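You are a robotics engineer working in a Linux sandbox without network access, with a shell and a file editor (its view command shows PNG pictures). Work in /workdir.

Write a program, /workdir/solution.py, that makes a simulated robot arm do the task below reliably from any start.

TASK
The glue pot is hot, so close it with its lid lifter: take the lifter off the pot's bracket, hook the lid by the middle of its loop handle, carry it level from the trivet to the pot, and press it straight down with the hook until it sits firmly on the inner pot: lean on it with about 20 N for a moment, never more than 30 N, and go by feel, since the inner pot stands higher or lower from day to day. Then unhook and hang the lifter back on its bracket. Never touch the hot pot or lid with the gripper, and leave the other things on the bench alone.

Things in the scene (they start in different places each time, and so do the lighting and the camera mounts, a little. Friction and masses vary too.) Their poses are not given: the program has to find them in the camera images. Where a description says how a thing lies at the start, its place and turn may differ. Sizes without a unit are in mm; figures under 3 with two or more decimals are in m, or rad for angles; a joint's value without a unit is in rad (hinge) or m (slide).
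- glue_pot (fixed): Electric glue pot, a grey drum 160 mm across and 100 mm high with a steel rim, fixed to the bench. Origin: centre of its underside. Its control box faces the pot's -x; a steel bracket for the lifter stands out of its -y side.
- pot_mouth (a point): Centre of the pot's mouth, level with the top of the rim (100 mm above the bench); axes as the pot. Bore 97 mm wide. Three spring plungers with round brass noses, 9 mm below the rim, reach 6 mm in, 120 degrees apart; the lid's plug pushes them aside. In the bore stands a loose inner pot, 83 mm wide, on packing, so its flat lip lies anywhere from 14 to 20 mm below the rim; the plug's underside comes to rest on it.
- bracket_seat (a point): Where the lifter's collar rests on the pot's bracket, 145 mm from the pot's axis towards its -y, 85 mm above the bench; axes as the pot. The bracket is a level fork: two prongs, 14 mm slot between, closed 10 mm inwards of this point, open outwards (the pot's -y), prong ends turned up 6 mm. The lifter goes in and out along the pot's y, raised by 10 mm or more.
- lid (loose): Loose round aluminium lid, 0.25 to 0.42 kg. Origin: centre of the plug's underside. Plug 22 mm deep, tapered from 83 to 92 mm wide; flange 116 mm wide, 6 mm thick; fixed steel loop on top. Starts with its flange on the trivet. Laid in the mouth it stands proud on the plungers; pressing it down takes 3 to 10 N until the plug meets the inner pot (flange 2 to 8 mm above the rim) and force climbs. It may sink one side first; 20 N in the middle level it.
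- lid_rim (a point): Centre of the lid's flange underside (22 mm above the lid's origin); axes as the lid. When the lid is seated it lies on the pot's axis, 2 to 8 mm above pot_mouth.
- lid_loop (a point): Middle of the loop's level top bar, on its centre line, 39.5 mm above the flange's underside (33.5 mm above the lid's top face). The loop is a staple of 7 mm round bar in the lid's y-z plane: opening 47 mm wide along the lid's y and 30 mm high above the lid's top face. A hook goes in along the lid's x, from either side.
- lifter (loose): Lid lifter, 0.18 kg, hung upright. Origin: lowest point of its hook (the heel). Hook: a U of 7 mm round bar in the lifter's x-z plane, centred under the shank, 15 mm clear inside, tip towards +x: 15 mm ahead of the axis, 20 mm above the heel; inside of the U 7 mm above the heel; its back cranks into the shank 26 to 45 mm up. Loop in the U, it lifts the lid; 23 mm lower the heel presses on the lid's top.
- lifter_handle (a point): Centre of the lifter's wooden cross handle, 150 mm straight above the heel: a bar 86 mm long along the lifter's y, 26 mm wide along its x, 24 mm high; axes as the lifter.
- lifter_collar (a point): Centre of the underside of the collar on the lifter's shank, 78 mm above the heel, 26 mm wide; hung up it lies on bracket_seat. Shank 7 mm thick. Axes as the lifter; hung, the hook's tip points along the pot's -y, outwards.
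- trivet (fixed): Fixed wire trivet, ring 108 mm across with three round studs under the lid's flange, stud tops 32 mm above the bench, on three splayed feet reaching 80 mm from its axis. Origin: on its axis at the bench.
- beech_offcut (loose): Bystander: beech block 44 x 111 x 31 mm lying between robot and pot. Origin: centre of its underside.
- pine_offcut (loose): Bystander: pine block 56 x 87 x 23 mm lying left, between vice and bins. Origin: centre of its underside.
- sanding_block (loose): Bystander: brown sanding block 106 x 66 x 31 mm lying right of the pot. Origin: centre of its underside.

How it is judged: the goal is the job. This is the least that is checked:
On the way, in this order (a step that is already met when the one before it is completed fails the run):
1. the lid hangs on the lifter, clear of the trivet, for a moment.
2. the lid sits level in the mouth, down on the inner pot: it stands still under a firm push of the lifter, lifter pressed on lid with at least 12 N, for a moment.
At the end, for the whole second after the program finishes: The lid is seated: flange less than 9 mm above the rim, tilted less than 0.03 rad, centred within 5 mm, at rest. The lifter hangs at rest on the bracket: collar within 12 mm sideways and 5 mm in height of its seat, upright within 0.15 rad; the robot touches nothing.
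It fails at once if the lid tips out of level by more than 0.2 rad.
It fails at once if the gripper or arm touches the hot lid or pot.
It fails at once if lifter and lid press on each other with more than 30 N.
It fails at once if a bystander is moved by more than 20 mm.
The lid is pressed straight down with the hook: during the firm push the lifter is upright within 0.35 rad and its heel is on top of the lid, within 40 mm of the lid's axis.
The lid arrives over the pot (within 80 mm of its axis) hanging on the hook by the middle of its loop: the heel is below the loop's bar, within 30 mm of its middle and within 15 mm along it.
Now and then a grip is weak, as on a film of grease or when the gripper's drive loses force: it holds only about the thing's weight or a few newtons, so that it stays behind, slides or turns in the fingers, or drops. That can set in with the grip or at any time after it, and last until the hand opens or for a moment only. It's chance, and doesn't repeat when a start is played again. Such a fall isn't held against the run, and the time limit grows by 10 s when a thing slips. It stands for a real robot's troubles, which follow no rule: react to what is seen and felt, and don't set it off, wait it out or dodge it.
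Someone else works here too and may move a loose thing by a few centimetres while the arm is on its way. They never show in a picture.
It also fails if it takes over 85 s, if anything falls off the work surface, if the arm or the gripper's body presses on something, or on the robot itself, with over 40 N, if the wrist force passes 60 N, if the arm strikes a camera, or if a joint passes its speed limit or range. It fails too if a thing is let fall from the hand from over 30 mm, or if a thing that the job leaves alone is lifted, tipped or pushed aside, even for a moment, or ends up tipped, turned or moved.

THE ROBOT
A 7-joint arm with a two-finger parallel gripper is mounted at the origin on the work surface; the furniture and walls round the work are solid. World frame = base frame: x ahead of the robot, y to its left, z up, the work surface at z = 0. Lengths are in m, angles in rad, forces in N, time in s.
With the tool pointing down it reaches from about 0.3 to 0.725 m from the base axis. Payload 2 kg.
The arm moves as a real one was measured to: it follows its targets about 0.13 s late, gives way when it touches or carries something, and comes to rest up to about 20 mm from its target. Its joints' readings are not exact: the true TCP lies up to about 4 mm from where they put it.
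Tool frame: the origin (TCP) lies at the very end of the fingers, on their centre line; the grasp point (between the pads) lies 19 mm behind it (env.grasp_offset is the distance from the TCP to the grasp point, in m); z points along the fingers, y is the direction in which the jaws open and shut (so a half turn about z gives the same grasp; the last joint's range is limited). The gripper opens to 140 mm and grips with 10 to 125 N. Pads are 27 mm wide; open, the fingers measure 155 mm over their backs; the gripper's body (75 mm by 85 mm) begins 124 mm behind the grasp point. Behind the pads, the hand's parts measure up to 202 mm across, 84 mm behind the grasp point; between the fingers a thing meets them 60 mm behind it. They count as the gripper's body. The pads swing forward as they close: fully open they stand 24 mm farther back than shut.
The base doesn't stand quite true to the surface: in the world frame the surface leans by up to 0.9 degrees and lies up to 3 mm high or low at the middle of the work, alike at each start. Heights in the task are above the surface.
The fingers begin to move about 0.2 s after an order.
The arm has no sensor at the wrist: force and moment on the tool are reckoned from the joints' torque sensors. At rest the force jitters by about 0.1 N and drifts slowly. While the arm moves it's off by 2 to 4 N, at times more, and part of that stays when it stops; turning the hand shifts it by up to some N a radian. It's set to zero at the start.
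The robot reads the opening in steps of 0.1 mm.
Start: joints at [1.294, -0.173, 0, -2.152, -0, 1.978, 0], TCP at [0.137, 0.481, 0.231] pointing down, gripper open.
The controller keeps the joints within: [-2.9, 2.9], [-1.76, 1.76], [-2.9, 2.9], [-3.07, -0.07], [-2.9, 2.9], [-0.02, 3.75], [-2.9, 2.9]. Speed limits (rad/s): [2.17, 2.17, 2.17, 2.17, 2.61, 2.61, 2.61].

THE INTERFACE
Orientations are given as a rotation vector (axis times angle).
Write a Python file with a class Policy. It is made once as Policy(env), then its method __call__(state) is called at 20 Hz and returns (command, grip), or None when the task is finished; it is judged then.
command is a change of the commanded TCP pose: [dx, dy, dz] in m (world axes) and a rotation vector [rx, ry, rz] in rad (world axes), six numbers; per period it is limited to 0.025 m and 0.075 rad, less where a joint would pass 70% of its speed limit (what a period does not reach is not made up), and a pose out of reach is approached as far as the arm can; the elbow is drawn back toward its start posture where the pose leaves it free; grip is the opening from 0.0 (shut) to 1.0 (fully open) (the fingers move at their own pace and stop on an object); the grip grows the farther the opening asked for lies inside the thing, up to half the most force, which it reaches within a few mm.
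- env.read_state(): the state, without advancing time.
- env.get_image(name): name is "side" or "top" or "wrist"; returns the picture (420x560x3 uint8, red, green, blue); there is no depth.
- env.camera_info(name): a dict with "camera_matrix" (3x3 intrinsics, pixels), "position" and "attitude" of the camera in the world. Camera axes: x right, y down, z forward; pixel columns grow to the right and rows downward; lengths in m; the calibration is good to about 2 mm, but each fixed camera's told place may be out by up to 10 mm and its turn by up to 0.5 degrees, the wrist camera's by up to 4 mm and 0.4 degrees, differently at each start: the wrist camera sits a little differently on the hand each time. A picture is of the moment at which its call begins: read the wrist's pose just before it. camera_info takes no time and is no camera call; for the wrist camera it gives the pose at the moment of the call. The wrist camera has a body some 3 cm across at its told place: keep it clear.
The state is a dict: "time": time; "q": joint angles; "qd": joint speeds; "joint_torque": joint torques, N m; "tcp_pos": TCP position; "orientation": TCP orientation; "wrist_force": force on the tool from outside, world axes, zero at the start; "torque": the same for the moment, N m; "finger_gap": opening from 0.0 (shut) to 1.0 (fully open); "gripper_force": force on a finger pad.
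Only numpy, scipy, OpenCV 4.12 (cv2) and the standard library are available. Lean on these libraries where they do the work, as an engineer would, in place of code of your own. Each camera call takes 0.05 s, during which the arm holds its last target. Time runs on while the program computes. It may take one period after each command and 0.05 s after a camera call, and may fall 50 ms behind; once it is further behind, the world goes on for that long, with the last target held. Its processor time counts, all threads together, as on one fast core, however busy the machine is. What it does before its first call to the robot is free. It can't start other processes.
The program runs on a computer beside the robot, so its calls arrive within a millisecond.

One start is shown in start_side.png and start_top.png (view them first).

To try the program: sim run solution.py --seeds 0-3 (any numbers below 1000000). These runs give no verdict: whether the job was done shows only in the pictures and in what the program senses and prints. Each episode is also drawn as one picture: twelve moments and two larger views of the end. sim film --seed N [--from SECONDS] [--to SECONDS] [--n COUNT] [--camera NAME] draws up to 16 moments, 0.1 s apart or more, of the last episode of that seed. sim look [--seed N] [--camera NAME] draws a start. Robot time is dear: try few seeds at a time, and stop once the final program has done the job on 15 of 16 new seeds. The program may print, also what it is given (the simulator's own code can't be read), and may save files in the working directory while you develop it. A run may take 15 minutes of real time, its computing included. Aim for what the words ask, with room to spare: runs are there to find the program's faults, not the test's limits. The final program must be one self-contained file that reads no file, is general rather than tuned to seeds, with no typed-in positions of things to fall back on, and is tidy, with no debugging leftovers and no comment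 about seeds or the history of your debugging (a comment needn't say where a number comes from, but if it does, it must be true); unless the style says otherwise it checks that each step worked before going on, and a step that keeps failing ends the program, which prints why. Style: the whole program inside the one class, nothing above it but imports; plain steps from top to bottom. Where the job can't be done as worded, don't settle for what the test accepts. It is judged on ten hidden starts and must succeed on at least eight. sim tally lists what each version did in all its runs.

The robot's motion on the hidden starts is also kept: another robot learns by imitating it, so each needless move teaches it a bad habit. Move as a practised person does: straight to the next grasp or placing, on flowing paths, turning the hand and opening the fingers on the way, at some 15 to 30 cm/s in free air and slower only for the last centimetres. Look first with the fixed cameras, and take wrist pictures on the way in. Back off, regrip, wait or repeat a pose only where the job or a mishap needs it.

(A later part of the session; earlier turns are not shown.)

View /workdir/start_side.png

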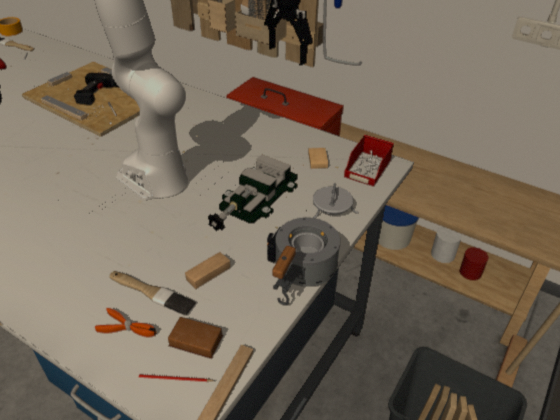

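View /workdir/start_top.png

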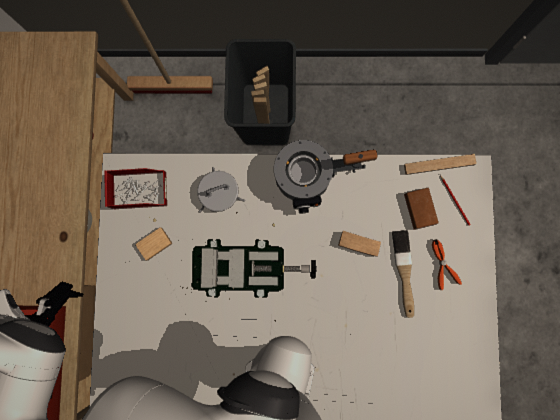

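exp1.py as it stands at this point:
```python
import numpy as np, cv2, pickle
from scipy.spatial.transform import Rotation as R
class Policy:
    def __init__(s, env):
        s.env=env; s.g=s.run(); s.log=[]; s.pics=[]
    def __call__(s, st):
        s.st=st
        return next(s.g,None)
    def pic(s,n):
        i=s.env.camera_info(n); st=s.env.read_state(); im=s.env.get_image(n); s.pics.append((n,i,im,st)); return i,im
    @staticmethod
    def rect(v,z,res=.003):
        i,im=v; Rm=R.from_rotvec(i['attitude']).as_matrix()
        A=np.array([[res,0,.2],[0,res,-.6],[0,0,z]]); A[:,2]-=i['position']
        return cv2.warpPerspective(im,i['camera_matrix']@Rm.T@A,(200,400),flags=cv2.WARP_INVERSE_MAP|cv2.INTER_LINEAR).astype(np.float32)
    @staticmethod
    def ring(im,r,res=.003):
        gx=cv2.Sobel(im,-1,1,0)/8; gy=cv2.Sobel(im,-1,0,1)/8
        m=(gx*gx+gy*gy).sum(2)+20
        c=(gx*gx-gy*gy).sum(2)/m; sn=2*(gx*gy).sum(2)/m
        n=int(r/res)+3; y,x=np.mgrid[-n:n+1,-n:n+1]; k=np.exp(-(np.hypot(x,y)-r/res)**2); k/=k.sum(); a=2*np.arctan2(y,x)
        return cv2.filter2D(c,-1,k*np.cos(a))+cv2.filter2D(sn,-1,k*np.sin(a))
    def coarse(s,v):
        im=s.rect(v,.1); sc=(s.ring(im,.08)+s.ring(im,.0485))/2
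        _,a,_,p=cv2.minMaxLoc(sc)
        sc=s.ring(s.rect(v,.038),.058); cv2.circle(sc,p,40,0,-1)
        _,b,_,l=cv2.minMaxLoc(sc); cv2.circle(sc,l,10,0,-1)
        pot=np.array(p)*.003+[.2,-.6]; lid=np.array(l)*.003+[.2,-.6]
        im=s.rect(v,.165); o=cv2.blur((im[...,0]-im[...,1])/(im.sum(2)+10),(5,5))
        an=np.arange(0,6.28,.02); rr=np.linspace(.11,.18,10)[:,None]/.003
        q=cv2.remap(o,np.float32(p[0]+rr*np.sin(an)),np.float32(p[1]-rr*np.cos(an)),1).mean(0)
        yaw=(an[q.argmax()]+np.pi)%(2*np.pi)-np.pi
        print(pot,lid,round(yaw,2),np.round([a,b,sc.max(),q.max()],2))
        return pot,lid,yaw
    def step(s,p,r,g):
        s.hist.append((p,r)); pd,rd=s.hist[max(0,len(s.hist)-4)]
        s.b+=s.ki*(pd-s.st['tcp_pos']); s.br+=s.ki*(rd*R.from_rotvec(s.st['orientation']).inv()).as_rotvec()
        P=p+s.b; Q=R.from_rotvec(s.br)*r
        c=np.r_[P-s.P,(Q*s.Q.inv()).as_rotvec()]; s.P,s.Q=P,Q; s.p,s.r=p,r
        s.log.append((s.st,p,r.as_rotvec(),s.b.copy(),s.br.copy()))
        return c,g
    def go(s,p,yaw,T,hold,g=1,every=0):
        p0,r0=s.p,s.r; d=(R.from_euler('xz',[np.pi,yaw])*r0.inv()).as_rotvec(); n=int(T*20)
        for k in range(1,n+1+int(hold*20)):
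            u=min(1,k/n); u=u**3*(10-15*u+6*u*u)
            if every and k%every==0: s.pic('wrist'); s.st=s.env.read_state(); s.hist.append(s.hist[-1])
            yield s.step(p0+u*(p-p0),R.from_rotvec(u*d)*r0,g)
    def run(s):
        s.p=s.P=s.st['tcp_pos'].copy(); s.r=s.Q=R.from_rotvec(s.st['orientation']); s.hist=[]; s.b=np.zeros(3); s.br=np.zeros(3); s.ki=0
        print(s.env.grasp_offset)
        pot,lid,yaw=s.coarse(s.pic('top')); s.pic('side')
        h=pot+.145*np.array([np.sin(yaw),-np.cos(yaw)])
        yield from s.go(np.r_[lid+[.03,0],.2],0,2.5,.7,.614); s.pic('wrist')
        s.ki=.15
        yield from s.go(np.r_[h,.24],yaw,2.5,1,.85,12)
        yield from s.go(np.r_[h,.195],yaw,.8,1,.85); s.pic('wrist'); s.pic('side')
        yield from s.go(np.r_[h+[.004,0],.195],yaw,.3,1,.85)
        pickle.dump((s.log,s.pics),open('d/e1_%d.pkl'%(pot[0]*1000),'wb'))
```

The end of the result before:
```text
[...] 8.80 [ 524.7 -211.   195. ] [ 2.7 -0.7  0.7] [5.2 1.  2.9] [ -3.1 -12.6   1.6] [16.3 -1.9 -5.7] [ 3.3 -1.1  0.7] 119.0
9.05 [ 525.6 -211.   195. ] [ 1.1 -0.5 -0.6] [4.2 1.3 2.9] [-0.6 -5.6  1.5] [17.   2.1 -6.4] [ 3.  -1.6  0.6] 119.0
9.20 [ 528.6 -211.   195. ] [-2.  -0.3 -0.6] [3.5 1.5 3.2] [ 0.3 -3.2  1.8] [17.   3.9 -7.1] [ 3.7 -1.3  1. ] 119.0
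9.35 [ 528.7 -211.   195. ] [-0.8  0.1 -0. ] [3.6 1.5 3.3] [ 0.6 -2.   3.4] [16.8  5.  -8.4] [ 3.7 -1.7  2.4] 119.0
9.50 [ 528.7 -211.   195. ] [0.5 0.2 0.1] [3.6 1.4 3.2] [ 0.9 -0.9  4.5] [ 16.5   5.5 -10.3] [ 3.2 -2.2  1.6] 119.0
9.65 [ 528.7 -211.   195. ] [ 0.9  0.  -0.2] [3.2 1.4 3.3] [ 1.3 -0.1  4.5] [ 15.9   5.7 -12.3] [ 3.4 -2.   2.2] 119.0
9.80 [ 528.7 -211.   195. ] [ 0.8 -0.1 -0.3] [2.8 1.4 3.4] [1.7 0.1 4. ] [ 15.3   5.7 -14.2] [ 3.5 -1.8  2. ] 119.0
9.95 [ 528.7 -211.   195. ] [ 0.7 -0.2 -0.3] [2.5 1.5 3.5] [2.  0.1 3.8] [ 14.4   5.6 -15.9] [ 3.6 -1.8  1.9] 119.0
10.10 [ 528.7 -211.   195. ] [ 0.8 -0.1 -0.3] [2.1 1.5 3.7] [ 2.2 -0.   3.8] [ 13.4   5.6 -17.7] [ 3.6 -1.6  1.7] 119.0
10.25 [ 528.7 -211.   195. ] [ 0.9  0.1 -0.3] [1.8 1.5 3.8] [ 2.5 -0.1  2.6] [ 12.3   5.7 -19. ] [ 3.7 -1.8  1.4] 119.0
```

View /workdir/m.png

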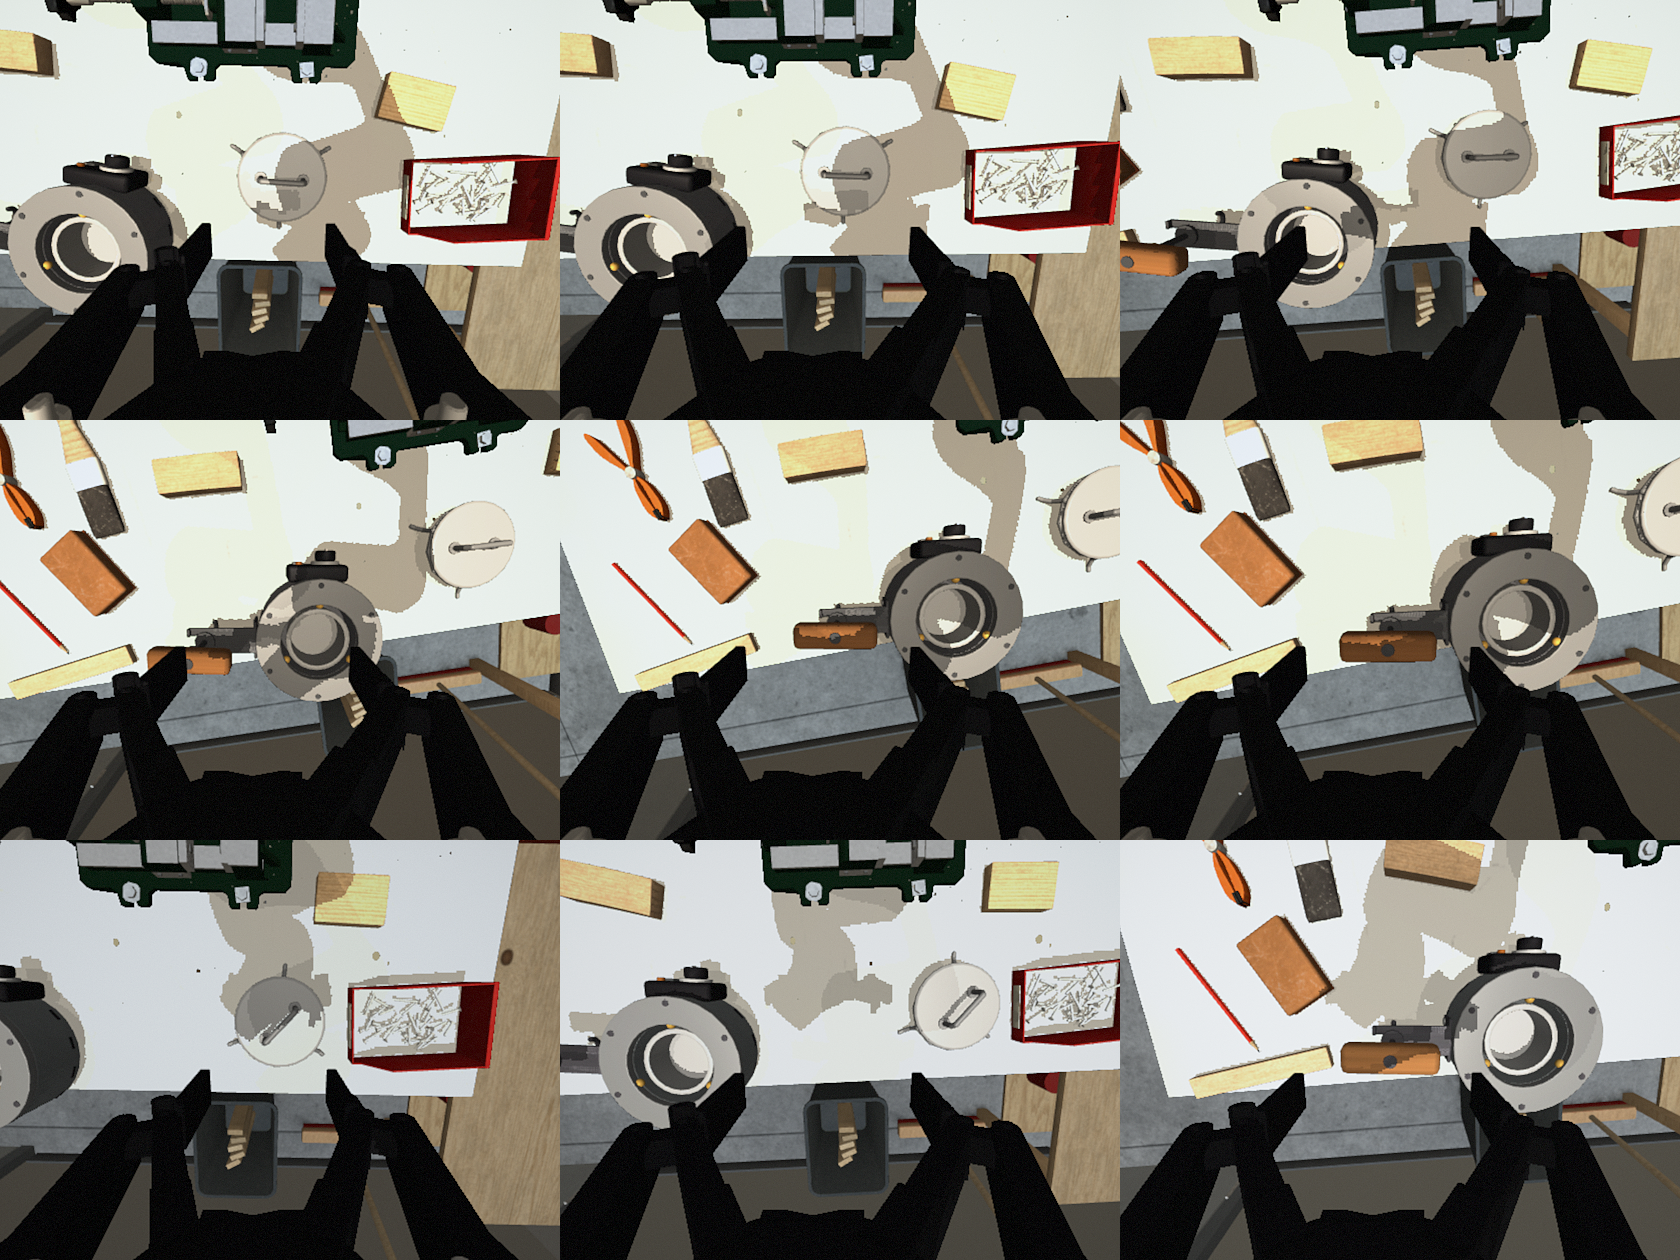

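```bash
cd /workdir; python3 -c "
import cv2,numpy as np,pickle
a=[p[2][...,::-1] for p in pickle.load(open('d/e1_554.pkl','rb'))[1] if p[0]=='wrist']
b=[p[2][...,::-1] for p in pickle.load(open('d/e1_539.pkl','rb'))[1] if p[0]=='wrist']
def c(im,x,y,h=75): return cv2.resize(im[y-h:y+h,x-h:x+h],(600,600),interpolation=cv2.INTER_CUBIC)
ims=[c(a[0],282,178,60),c(b[0],280,180,60),c(a[2],75,240),c(a[-1],270,215,60),c(b[-1],270,210,60),c(b[-1],405,200,90)]
cv2.imwrite('m.png',np.vstack([np.hstack(ims[i:i+3]) for i in range(0,6,3)]))
print(a[0][330:335,100:105,1])
"
```

View /workdir/m.png

```text
[[10 17  0 16  6]
 [ 8  5  2  5  5]
 [ 2  8 12  6 11]
 [ 7  4  2  3 12]
 [ 8 15  0 10  2]]
```

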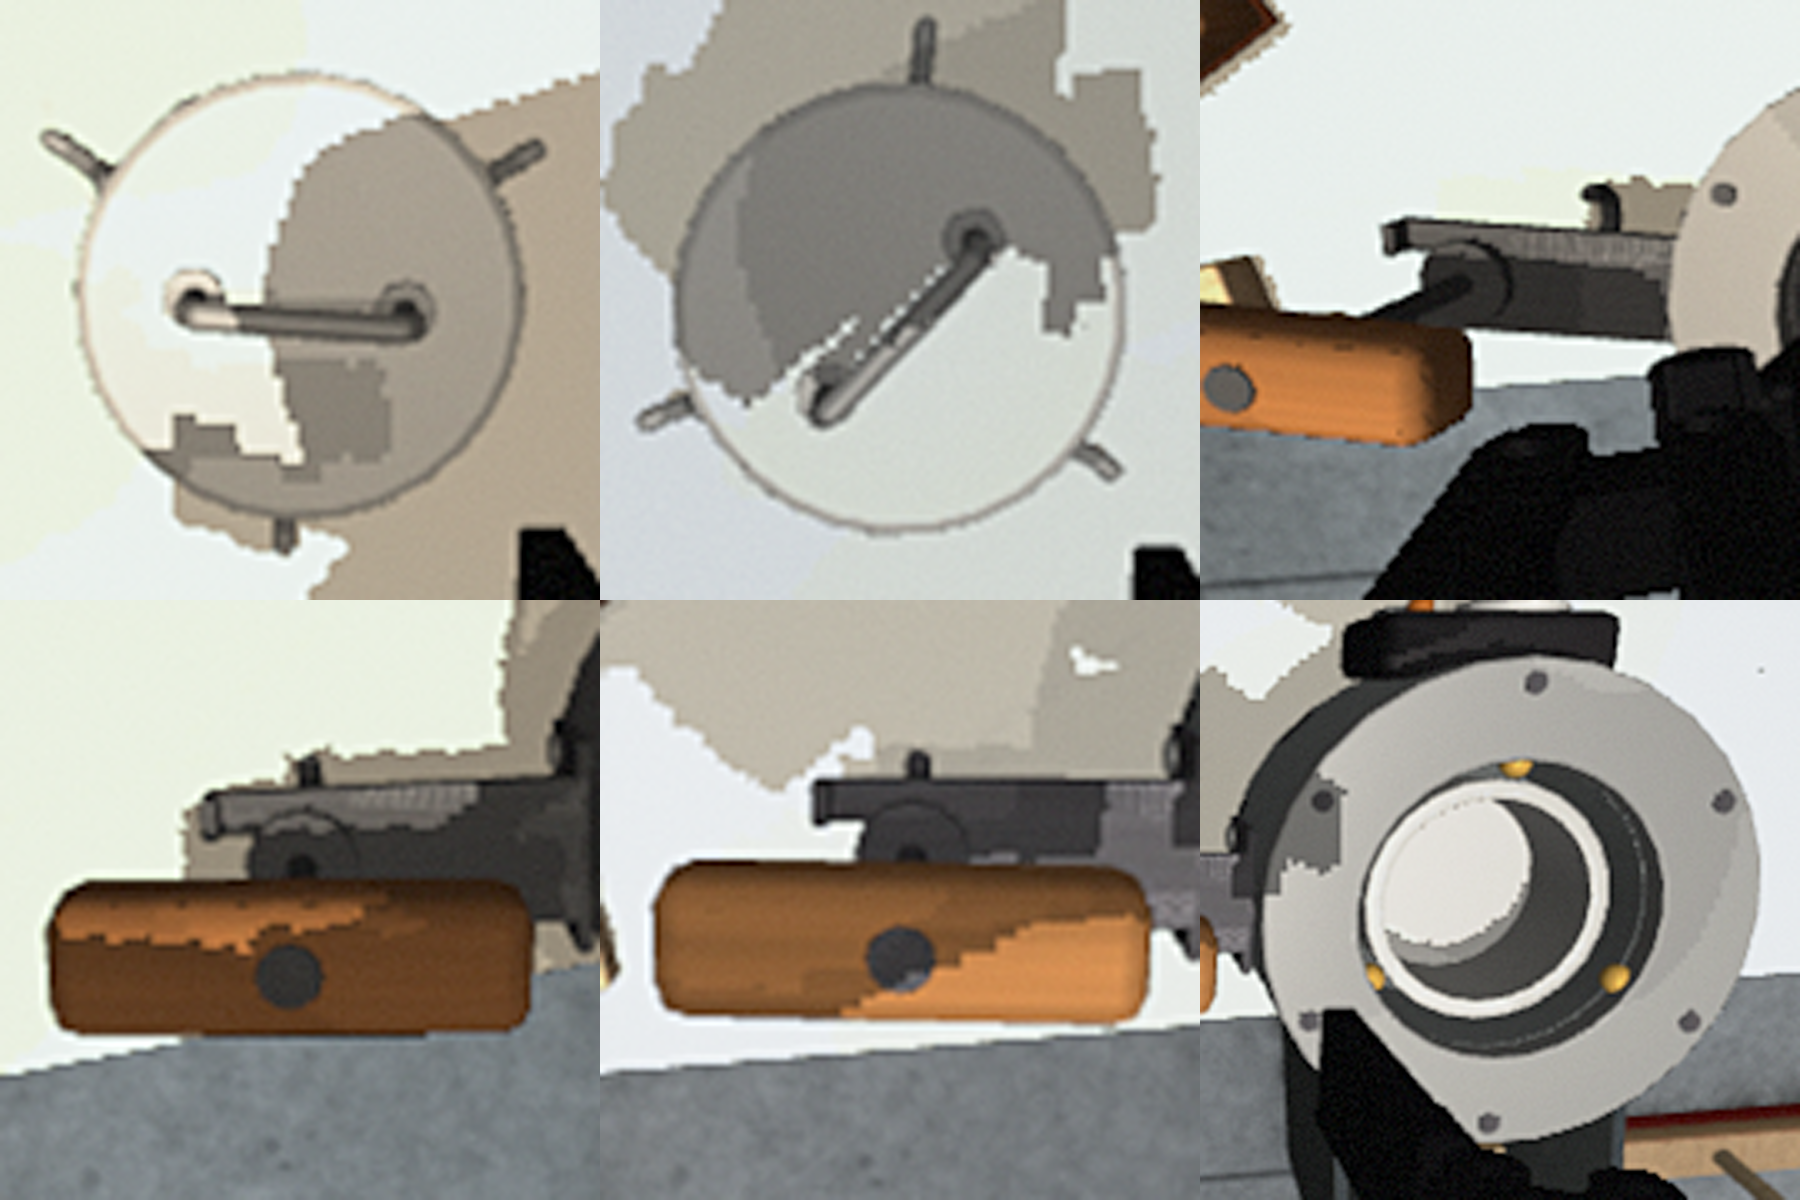

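```bash
cd /workdir; python3 - <<'E'
s=open('exp1.py').read()
a=s.index("        s.hist.append((p,r))"); b=s.index("        c=np.r_[P-s.P")
s=s[:a]+'''        s.hist.append((p,r)); pd,rd=s.hist[max(0,len(s.hist)-4)]
        e=pd-s.st['tcp_pos']; er=(rd*R.from_rotvec(s.st['orientation']).inv()).as_rotvec()
        s.b+=s.ki*e; s.br+=s.ki*er
        P=p+s.b+s.kp*e; Q=R.from_rotvec(s.br+s.kp*er)*r; s.err.append(np.r_[e+np.cross(er,[0,0,-.125]),er])
'''+s[b:]
a=s.index("        print(s.env.grasp")
s=s[:a]+'''        s.kp=0; s.err=[]
        np.set_printoptions(precision=1,suppress=True,linewidth=200)
        A=np.array([.52,.15,.25])
        yield from s.go(A,0,2.5,.2)
        for s.kp,s.ki in [(1,.25),(2,.4),(2,.8),(3,.8)]:
            print(s.kp,s.ki)
            for d,y,T in [((0,-.2,.1),.4,1.6),((0,-.2,.0),.4,1.),((-.026,-.2,0),.4,.7),((0,0,0),0,1.6)]:
                s.err=[]
                yield from s.go(A+d,y,T,.5)
                e=np.array(s.err)*1e3; print(' max',abs(e).max(0),'end',e[-8],'later',e[-1])
        pickle.dump(s.log,open('d/e2.pkl','wb'))
'''
open('exp2.py','w').write(s)
E
sim run exp2.py --seeds 0
```

```text
seed 0: ran (31.6 s)
  peaks (forces smoothed over 0.04 s; joint_speed as a share of its limit): {'wrist_N': 12.09, 'joint_speed': 0.73}
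  printed:
    1 0.25
     max [ 3.3  7.2  8.3 11.5 14.3 22.2] end [-0.3  3.1  1.5  5.5 -4.2 -5.8] later [-1.   5.8 -0.5 10.2 -1.7 -1.6]
     max [ 3.   6.5  6.9 11.1 10.2  4.5] end [ 1.2  1.1  1.7 -0.8 -0.6  1.5] later [ 0.7 -0.6  1.3 -0.1  0.3 -0.2]
     max [9.6 5.  3.1 9.8 4.5 3. ] end [ 5.9 -4.3 -2.7 -9.8  3.8 -0.5] later [ 4.4 -1.8  1.7 -5.5  0.3  2.5]
     max [ 3.5  8.3  1.9 10.5  5.9 16.8] end [-1.4 -1.4  0.2 -1.2 -1.4  5.3] later [-1.2 -1.6  0.2 -1.3 -1.8  5. ]
    2 0.4
     max [ 3.5  5.8  3.7  6.2  7.9 12.4] end [ 0.  -0.6  2.9  0.9 -6.4 -7.6] later [-0.1  5.8 -3.3  1.6 -0.6  4.8]
     max [ 7.7 12.8  8.9  5.3 21.5 20.8] end [  7.2 -11.6   8.9  -0.7  -9.5 -18.4] later [  4.8  -1.5   0.2  -0.6  -8.6 -12.8]
     max [ 6.5 31.2  8.1  9.8 18.7 21.4] end [ 1.3 25.3 -8.1 -9.8 18.7 14.1] later [-2.8 -8.3  7.3 -0.7 -2.3 11.3]
     max [13.2 49.5  6.6 10.2 15.5 29.7] end [-12.3  28.9  -6.6  -6.3  10.6  10.5] later [-5.3 13.5  2.9  1.8 -0.2 18. ]
    2 0.8
     max [17.2 74.1 17.5 24.2 28.2 34.4] end [  2.2  24.4  11.1 -11.7 -27.5  18.5] later [ 10.  -49.  -11.4  24.2  -9.4 -15.4]
     max [14.  52.8 19.4 25.2 27.3 27.8] end [-14.  -49.7 -10.7  19.4  27.3 -10.1] later [ -3.2  24.5  15.8  -7.8   1.1 -10. ]
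     max [19.6 48.8 26.  16.5 32.1 22.9] end [  0.9 -32.2 -16.7   2.9   9.7   6.6] later [  0.3  -4.4  23.6   8.1 -32.1 -19.7]
     max [20.  81.  25.4 22.5 35.3 34. ] end [  2.2 -16.   15.3   9.2 -19.7 -25.1] later [  1.4  48.9 -15.  -15.6 -13.5  14.4]
    3 0.8
     max [16.7 78.6 29.  15.9 35.5 34.9] end [  3.    9.1  15.6  -1.8  -8.3 -25. ] later [ -4.6   6.2 -14.   -4.   21.6   5.4]
     max [19.8 39.  34.8  9.4 33.1 53.6] end [18.7 36.  -9.5 -9.3 -1.5 40.7] later [  5.3 -15.6   2.7   5.5 -20.6  13. ]
     max [21.8 38.1 14.8 12.  33.8 35.2] end [  1.2   1.2 -11.1  -1.4  30.9   2.3] later [-5.5 32.3  8.5 -7.3 16.4 24.8]
     max [27.4 76.1 17.6 15.  33.6 39.8] end [-13.8  28.4  -5.    2.1  -5.2 -20.3] later [ -1.5  30.2   9.9   5.8 -11.1   1.1]
seed 0 drawn, picture: /workdir/pics/film_16_0.png
1 run
```

```bash
cd /workdir; cat > ident.py <<'E'
import numpy as np,pickle
from scipy.spatial.transform import Rotation as R
np.set_printoptions(precision=4,suppress=True,linewidth=200)
def fk(q):
    T=np.eye(4);Z=[];O=[]
    for qi,a,d,al in zip(q,[0,0,0,.0825,-.0825,0,.088],[.333,0,.316,0,.384,0,0],np.pi/2*np.array([0,-1,1,1,-1,1,1])):
        c,s,ca,sa=np.cos(qi),np.sin(qi),np.cos(al),np.sin(al)
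        T=T@np.array([[c,-s,0,a],[s*ca,c*ca,-sa,-d*sa],[s*sa,c*sa,ca,d*ca],[0,0,0,1]]);Z.append(T[:3,2]);O.append(T[:3,3])
    return T,np.array(Z),np.array(O)
def jac(q,p):
    T,Z,O=fk(q); return np.vstack([np.cross(Z,p-O).T,Z.T])
if __name__=='__main__':
  logs=[pickle.load(open('d/e2.pkl','rb'))[:330],pickle.load(open('d/e1_554.pkl','rb'))[0],pickle.load(open('d/e1_539.pkl','rb'))[0]]
  st=logs[0][100][0];T,_,_=fk(st['q']);print(T[:3,:3].T@(st['tcp_pos']-T[:3,3]))
  for log in logs:
    t=np.array([l[0]['time'] for l in log]);qd=np.array([l[0]['qd'] for l in log]);qdd=np.gradient(qd,t,axis=0)
    for dl in (1,2):
      A=[];B=[]
      for k in range(3,len(log)):
        st=log[k][0];J=jac(st['q'],st['tcp_pos'])
        def cmd(k):
            s,p,r,b,br=log[k]; kp=0
            if len(log)==330: kp=0 if k<54 else 1 if k<54+138 else 2
            _,pd,rd,_,_=log[max(0,k-3)]
            e=pd-s['tcp_pos'];er=(R.from_rotvec(rd)*R.from_rotvec(s['orientation']).inv()).as_rotvec()
            return p+b+kp*e,R.from_rotvec(br+kp*er)*R.from_rotvec(r)
        P,Q=cmd(k-dl);W=np.array([1,1,1,.3,.3,.3])
        B.append(W*np.r_[P-st['tcp_pos'],(Q*R.from_rotvec(st['orientation']).inv()).as_rotvec()])
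        A.append(W[:,None]*np.hstack([J*qd[k],J*np.tanh(qd[k]/.01),J*qdd[k],J]))
      A=np.vstack(A);B=np.hstack(B);x=np.linalg.lstsq(A,B,rcond=1e-3)[0]
      print(dl,(A@x-B).reshape(-1,6).std(0)*1e3);print(x.reshape(4,7))
  log=logs[0]
  for k in range(80,160,2): print(k,log[k][0]['qd'],(log[k][0]['tcp_pos']-log[k][1])*1e3,log[k][3]*1e3)
E
python3 ident.py
```

```text
[ 0.     -0.      0.3509]
1 [ 9.8717 46.7644  2.9919  3.7819  3.3048 10.4384]
[[ 0.4649  0.1616  0.0298  0.161  -0.0483  0.1484  0.1957]
 [-0.0056  0.0027 -0.011   0.0034  0.0149  0.0096 -0.0103]
 [ 0.004   0.0177  0.0257  0.0117  0.0064  0.0113  0.0106]
 [ 0.1062  0.0007 -0.0479  0.0122 -0.0063 -0.0108  0.0409]]
2 [ 9.4196 44.983   3.1789  4.1507  3.0558 10.0048]
[[ 0.3858  0.1317  0.0493  0.1345 -0.1339  0.1201  0.1709]
 [-0.0017  0.005  -0.0117  0.0039  0.0119  0.0106 -0.0129]
 [ 0.0066  0.0093  0.0091  0.0042 -0.0035  0.0029  0.0022]
 [ 0.0945  0.0013 -0.0391  0.0127 -0.005  -0.0101  0.0383]]
1 [3.4677 2.5616 2.5427 2.1795 2.2946 1.7381]
[[ 0.1097  0.2186  0.1379  0.2052  0.0457  0.2498  0.1507]
 [ 0.0014  0.0035  0.0029  0.0032  0.0137  0.0042  0.0113]
 [ 0.0111  0.02    0.0049  0.0099  0.0089  0.0027  0.0036]
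 [-0.0771 -0.0035  0.0718  0.0051  0.0137 -0.0083 -0.002 ]]
2 [3.3095 2.6142 2.44   1.9946 2.1663 1.7595]
[[ 0.0654  0.1803  0.0905  0.161   0.0039  0.1953  0.0975]
 [ 0.0017  0.0033  0.0017  0.0033  0.0132  0.0052  0.0121]
 [ 0.0068  0.0134  0.002   0.0036  0.0049 -0.0031 -0.0015]
 [-0.0756 -0.003   0.0721  0.0057  0.014  -0.0082 -0.0022]]
1 [3.0118 3.5054 2.335  3.3882 2.6924 1.6711]
[[ 0.0873  0.2018  0.1802  0.2073  0.0242  0.2507  0.1546]
 [ 0.004   0.0057 -0.0017  0.0041  0.0241  0.0052  0.0082]
 [ 0.0081  0.0172  0.0077  0.0114  0.0028  0.0022  0.0054]
 [-0.0019 -0.007   0.0002  0.0017  0.0003 -0.0074  0.011 ]]
2 [2.8427 3.6319 2.229  3.3376 2.5369 1.6826]
[[ 0.0404  0.1616  0.135   0.1624 -0.0418  0.1981  0.1052]
 [ 0.0047  0.0055 -0.003   0.0042  0.0245  0.0056  0.0081]
 [ 0.0045  0.0114  0.0042  0.0054  0.0009 -0.0034  0.0008]
 [-0.0035 -0.0065  0.0036  0.0025  0.0008 -0.0075  0.011 ]]
80 [-0.229   0.0776 -0.0411  0.3237 -0.0002 -0.2299 -0.5617] [-2.3732 15.368  -5.9309] [  0.7489 -10.3523   9.062 ]
82 [-0.1967  0.0889  0.0009  0.2336 -0.0023 -0.1477 -0.3879] [-0.9381  6.9728 -0.2985] [ 1.395  -9.9373  7.376 ]
84 [-0.1082  0.0854 -0.0004  0.1    -0.0005 -0.0546 -0.2072] [ 0.0893 -0.0422  1.8404] [ 1.4582 -8.5505  5.5055]
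86 [-0.0765  0.0626  0.0596  0.0108 -0.001   0.001  -0.0526] [ 0.6372 -3.3615  0.4378] [ 1.1978 -6.6673  4.7991]
88 [-0.0825  0.0261  0.1247 -0.0002 -0.001   0.0009 -0.0008] [ 0.8242 -2.4547 -1.4598] [ 0.8106 -5.2209  5.3325]
90 [-0.1039 -0.0004  0.1273  0.0148  0.0008  0.0004 -0.0004] [ 1.132  -0.5201 -1.2886] [ 0.2909 -4.7529  6.0589]
92 [-0.1293 -0.001   0.0955  0.0188 -0.0011 -0.0049 -0.0004] [ 1.6311 -0.9122 -0.0799] [-0.4738 -4.4413  6.2552]
94 [-0.1381  0.0012  0.0855 -0.0005  0.0002 -0.0072 -0.0007] [ 1.4722 -3.4066  0.4679] [-1.2538 -3.0786  6.0547]
96 [-0.1157 -0.0009  0.1034  0.0002 -0.0005 -0.0088  0.    ] [ 0.9495 -5.2072  0.6977] [-1.7841 -0.634   5.7785]
98 [-0.0884  0.0005  0.1185 -0.0009  0.0391 -0.001  -0.0004] [ 0.9833 -4.0637  3.4571] [-2.2536  1.6588  5.4103]
100 [-0.0811 -0.0006  0.1044 -0.0094  0.0367 -0.0005  0.0002] [ 1.198  -0.9859 11.2839] [-2.8315  2.5259  4.7097]
102 [-0.1012 -0.0016  0.0795 -0.104   0.0179  0.0218  0.    ] [-0.1229  0.1537 22.3785] [-3.0259  2.5008  2.77  ]
104 [-0.118  -0.0012  0.0638 -0.3241  0.0205  0.3512  0.001 ] [-0.5829 -1.0214 31.3278] [-2.6386  2.8177 -0.4824]
106 [-0.1105 -0.0003  0.0733 -0.5315  0.0134  0.5642 -0.0004] [ 2.1177 -2.4469 33.4576] [-3.3575  3.8939 -3.6914]
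108 [-0.0883  0.0013  0.0897 -0.5996  0.0028  0.5474 -0.0017] [ 2.1473 -2.1538 27.9383] [-4.5593  5.0752 -5.0354]
110 [-0.0741  0.      0.0884 -0.5144  0.0058  0.4794  0.0004] [-0.445  -0.2908 18.4975] [-4.675   5.4697 -4.0633]
112 [-0.0791 -0.0001  0.0704 -0.3439  0.0162  0.3769  0.    ] [-1.819   1.0423  9.3804] [-3.8681  5.0625 -1.9995]
114 [-0.0911 -0.      0.0528 -0.1722  0.021   0.2154 -0.0253] [-1.5859  0.5765  2.4201] [-3.0224  4.662  -0.2063]
116 [-0.0913 -0.0005  0.0591 -0.0492  0.0195  0.064  -0.0352] [-1.2958 -0.7235 -1.2804] [-2.3485  4.8616  0.9819]
118 [-0.0756 -0.0004  0.0777  0.001   0.0141  0.0107 -0.0076] [-1.1437 -1.1587 -1.7039] [-1.7524  5.4397  1.8744]
120 [-0.0586 -0.0001  0.0851 -0.0019  0.0061 -0.0025 -0.0003] [-0.8788 -0.0716 -1.5612] [-1.287   5.6498  2.6693]
122 [-0.0585  0.0006  0.0711  0.0015  0.0066 -0.0001 -0.0003] [-0.7414  1.1762 -1.45  ] [-0.9     5.1963  3.4085]
124 [-0.0709  0.0004  0.0515 -0.      0.0084 -0.0003 -0.0006] [-0.7349  1.1464 -1.3662] [-0.5372  4.5667  4.1029]
126 [-0.0771  0.0002  0.0483 -0.0004  0.0089  0.     -0.0096] [-0.7544 -0.0591 -1.3016] [-0.131   4.4301  4.7637]
128 [-0.0677  0.0006  0.0579  0.0004  0.0112 -0.0009 -0.0179] [ 0.8905 -0.873  -1.2466] [0.3218 4.8025 5.3966]
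130 [-0.0532  0.      0.0705  0.0003 -0.0017 -0.0009 -0.001 ] [ 5.5292 -0.5085 -1.1844] [0.5967 5.1354 5.9965]
132 [-0.0504 -0.0156  0.0644 -0.0011  0.0013 -0.0006  0.0003] [12.2605  0.32   -0.836 ] [-0.4051  5.0756  6.4816]
134 [-0.065  -0.0979  0.0506 -0.0909 -0.0008 -0.0001  0.0006] [17.9973  0.4628  0.22  ] [-3.8041  4.8368  6.5026]
136 [-0.08   -0.2385  0.0461 -0.2586 -0.0003  0.0002  0.0008] [16.7819 -0.0248  0.5073] [-8.3661  4.7853  6.2536]
138 [-0.0781 -0.3232  0.0559 -0.336  -0.0011 -0.0004 -0.009 ] [ 8.2187 -0.0034  0.384 ] [-11.3359   4.8273   6.0589]
140 [-0.0572 -0.2698  0.0706 -0.249   0.0007 -0.0012  0.0003] [-1.4958  1.2832  1.2133] [-11.1099   4.3874   5.594 ]
142 [-0.0405 -0.0902  0.0707 -0.0671 -0.0002  0.0005  0.0004] [-6.3659  3.1208  2.7347] [-8.3256  3.0487  4.4106]
144 [-0.0406  0.017   0.0505 -0.0037  0.0032  0.009  -0.0011] [-6.5365  3.9759  2.9391] [-5.0339  1.1267  2.8906]
146 [-0.0535  0.0522  0.032  -0.001  -0.0004  0.0357 -0.0003] [-6.2012  3.4433  1.3914] [-1.8678 -0.7134  1.958 ]
148 [-0.0572  0.0719  0.0307  0.0243  0.0003  0.0295 -0.0002] [-5.1074  1.8741 -0.9165] [ 0.8406 -1.8599  2.1357]
150 [-0.0452  0.0653  0.0428  0.0671  0.0005 -0.0013 -0.0055] [-3.4695  0.6432 -1.9032] [ 2.8042 -2.3266  3.033 ]
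152 [-0.032   0.0334  0.0521  0.0645  0.0022  0.0009 -0.0008] [-1.1737 -0.7603 -0.9572] [ 3.6168 -2.6315  3.6756]
154 [-0.0282 -0.0013  0.0518  0.0184  0.0006 -0.     -0.    ] [-0.0469 -4.5483  0.4128] [ 3.4339 -3.0979  3.6216]
156 [-0.0282  0.0026  0.0664 -0.0005  0.0009  0.0036  0.0019] [ -0.8026 -12.0244   0.7394] [ 3.0521 -3.0839  3.2555]
158 [-0.005   0.0107  0.1192 -0.     -0.0004  0.0013  0.2925] [ -2.2637 -22.0063   0.5074] [ 2.925  -1.5606  2.9624]
```

```bash
cd /workdir; cat > ident2.py <<'E'
from ident import *
import cv2
def plot(series,fn='m.png',W=1800,H=190):
    im=np.full((H*len(series),W,3),255,np.uint8)
    for i,(name,t,ys) in enumerate(series):
        lo=min(y.min() for y in ys);hi=max(y.max() for y in ys)+1e-9
        Y=lambda y:(i*H+H-8-(y-lo)/(hi-lo)*(H-16))
        cv2.line(im,(0,int(Y(np.clip(0,lo,hi)))),(W,int(Y(np.clip(0,lo,hi)))),(180,180,180))
        for s in range(int(t[0]),int(t[-1])+1):
            x=int((s-t[0])/(t[-1]-t[0])*W);cv2.line(im,(x,i*H),(x,i*H+H),(230,230,230));cv2.putText(im,str(s),(x,i*H+H-2),0,.35,(90,90,90))
        for y,c in zip(ys,[(0,0,220),(0,150,0),(220,0,0),(0,0,0)]):
            cv2.polylines(im,[np.int32(np.c_[(t-t[0])/(t[-1]-t[0])*W,Y(y)])],False,c,1,cv2.LINE_AA)
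        cv2.putText(im,'%s [%.3g, %.3g]'%(name,lo,hi),(5,i*H+14),0,.5,(0,0,0))
    cv2.imwrite(fn,im)
def cmds(log,kpf):
    out=[]
    for k,(s,p,r,b,br) in enumerate(log):
        kp=kpf(k);_,pd,rd,_,_=log[max(0,k-3)]
        e=pd-s['tcp_pos'];er=(R.from_rotvec(rd)*R.from_rotvec(s['orientation']).inv()).as_rotvec()
        out.append((p+b+kp*e,R.from_rotvec(br+kp*er)*R.from_rotvec(r)))
    return out
if __name__=='__main__':
    log=pickle.load(open('d/e2.pkl','rb'))[:240];C=cmds(log,lambda k:0 if k<54 else 1 if k<192 else 2)
    D=[];N=[]
    for k in range(1,len(log)):
        st=log[k][0];P,Q=C[k-1];J=jac(st['q'],st['tcp_pos'])
        D.append(np.linalg.pinv(J)@np.r_[P-st['tcp_pos'],(Q*R.from_rotvec(st['orientation']).inv()).as_rotvec()])
    D=np.array(D);t=np.array([l[0]['time'] for l in log[1:]]);qd=np.array([l[0]['qd'] for l in log[1:]]);q=np.array([l[0]['q'] for l in log[1:]])
    plot([('j%d'%(j+1),t,[D[:,j]-.16*qd[:,j],np.tanh(qd[:,j]/.1)*.01]) for j in range(7)]+[('q135',t,[q[:,0],q[:,2],q[:,4]])])
E
python3 ident2.py
```

View /workdir/m.png

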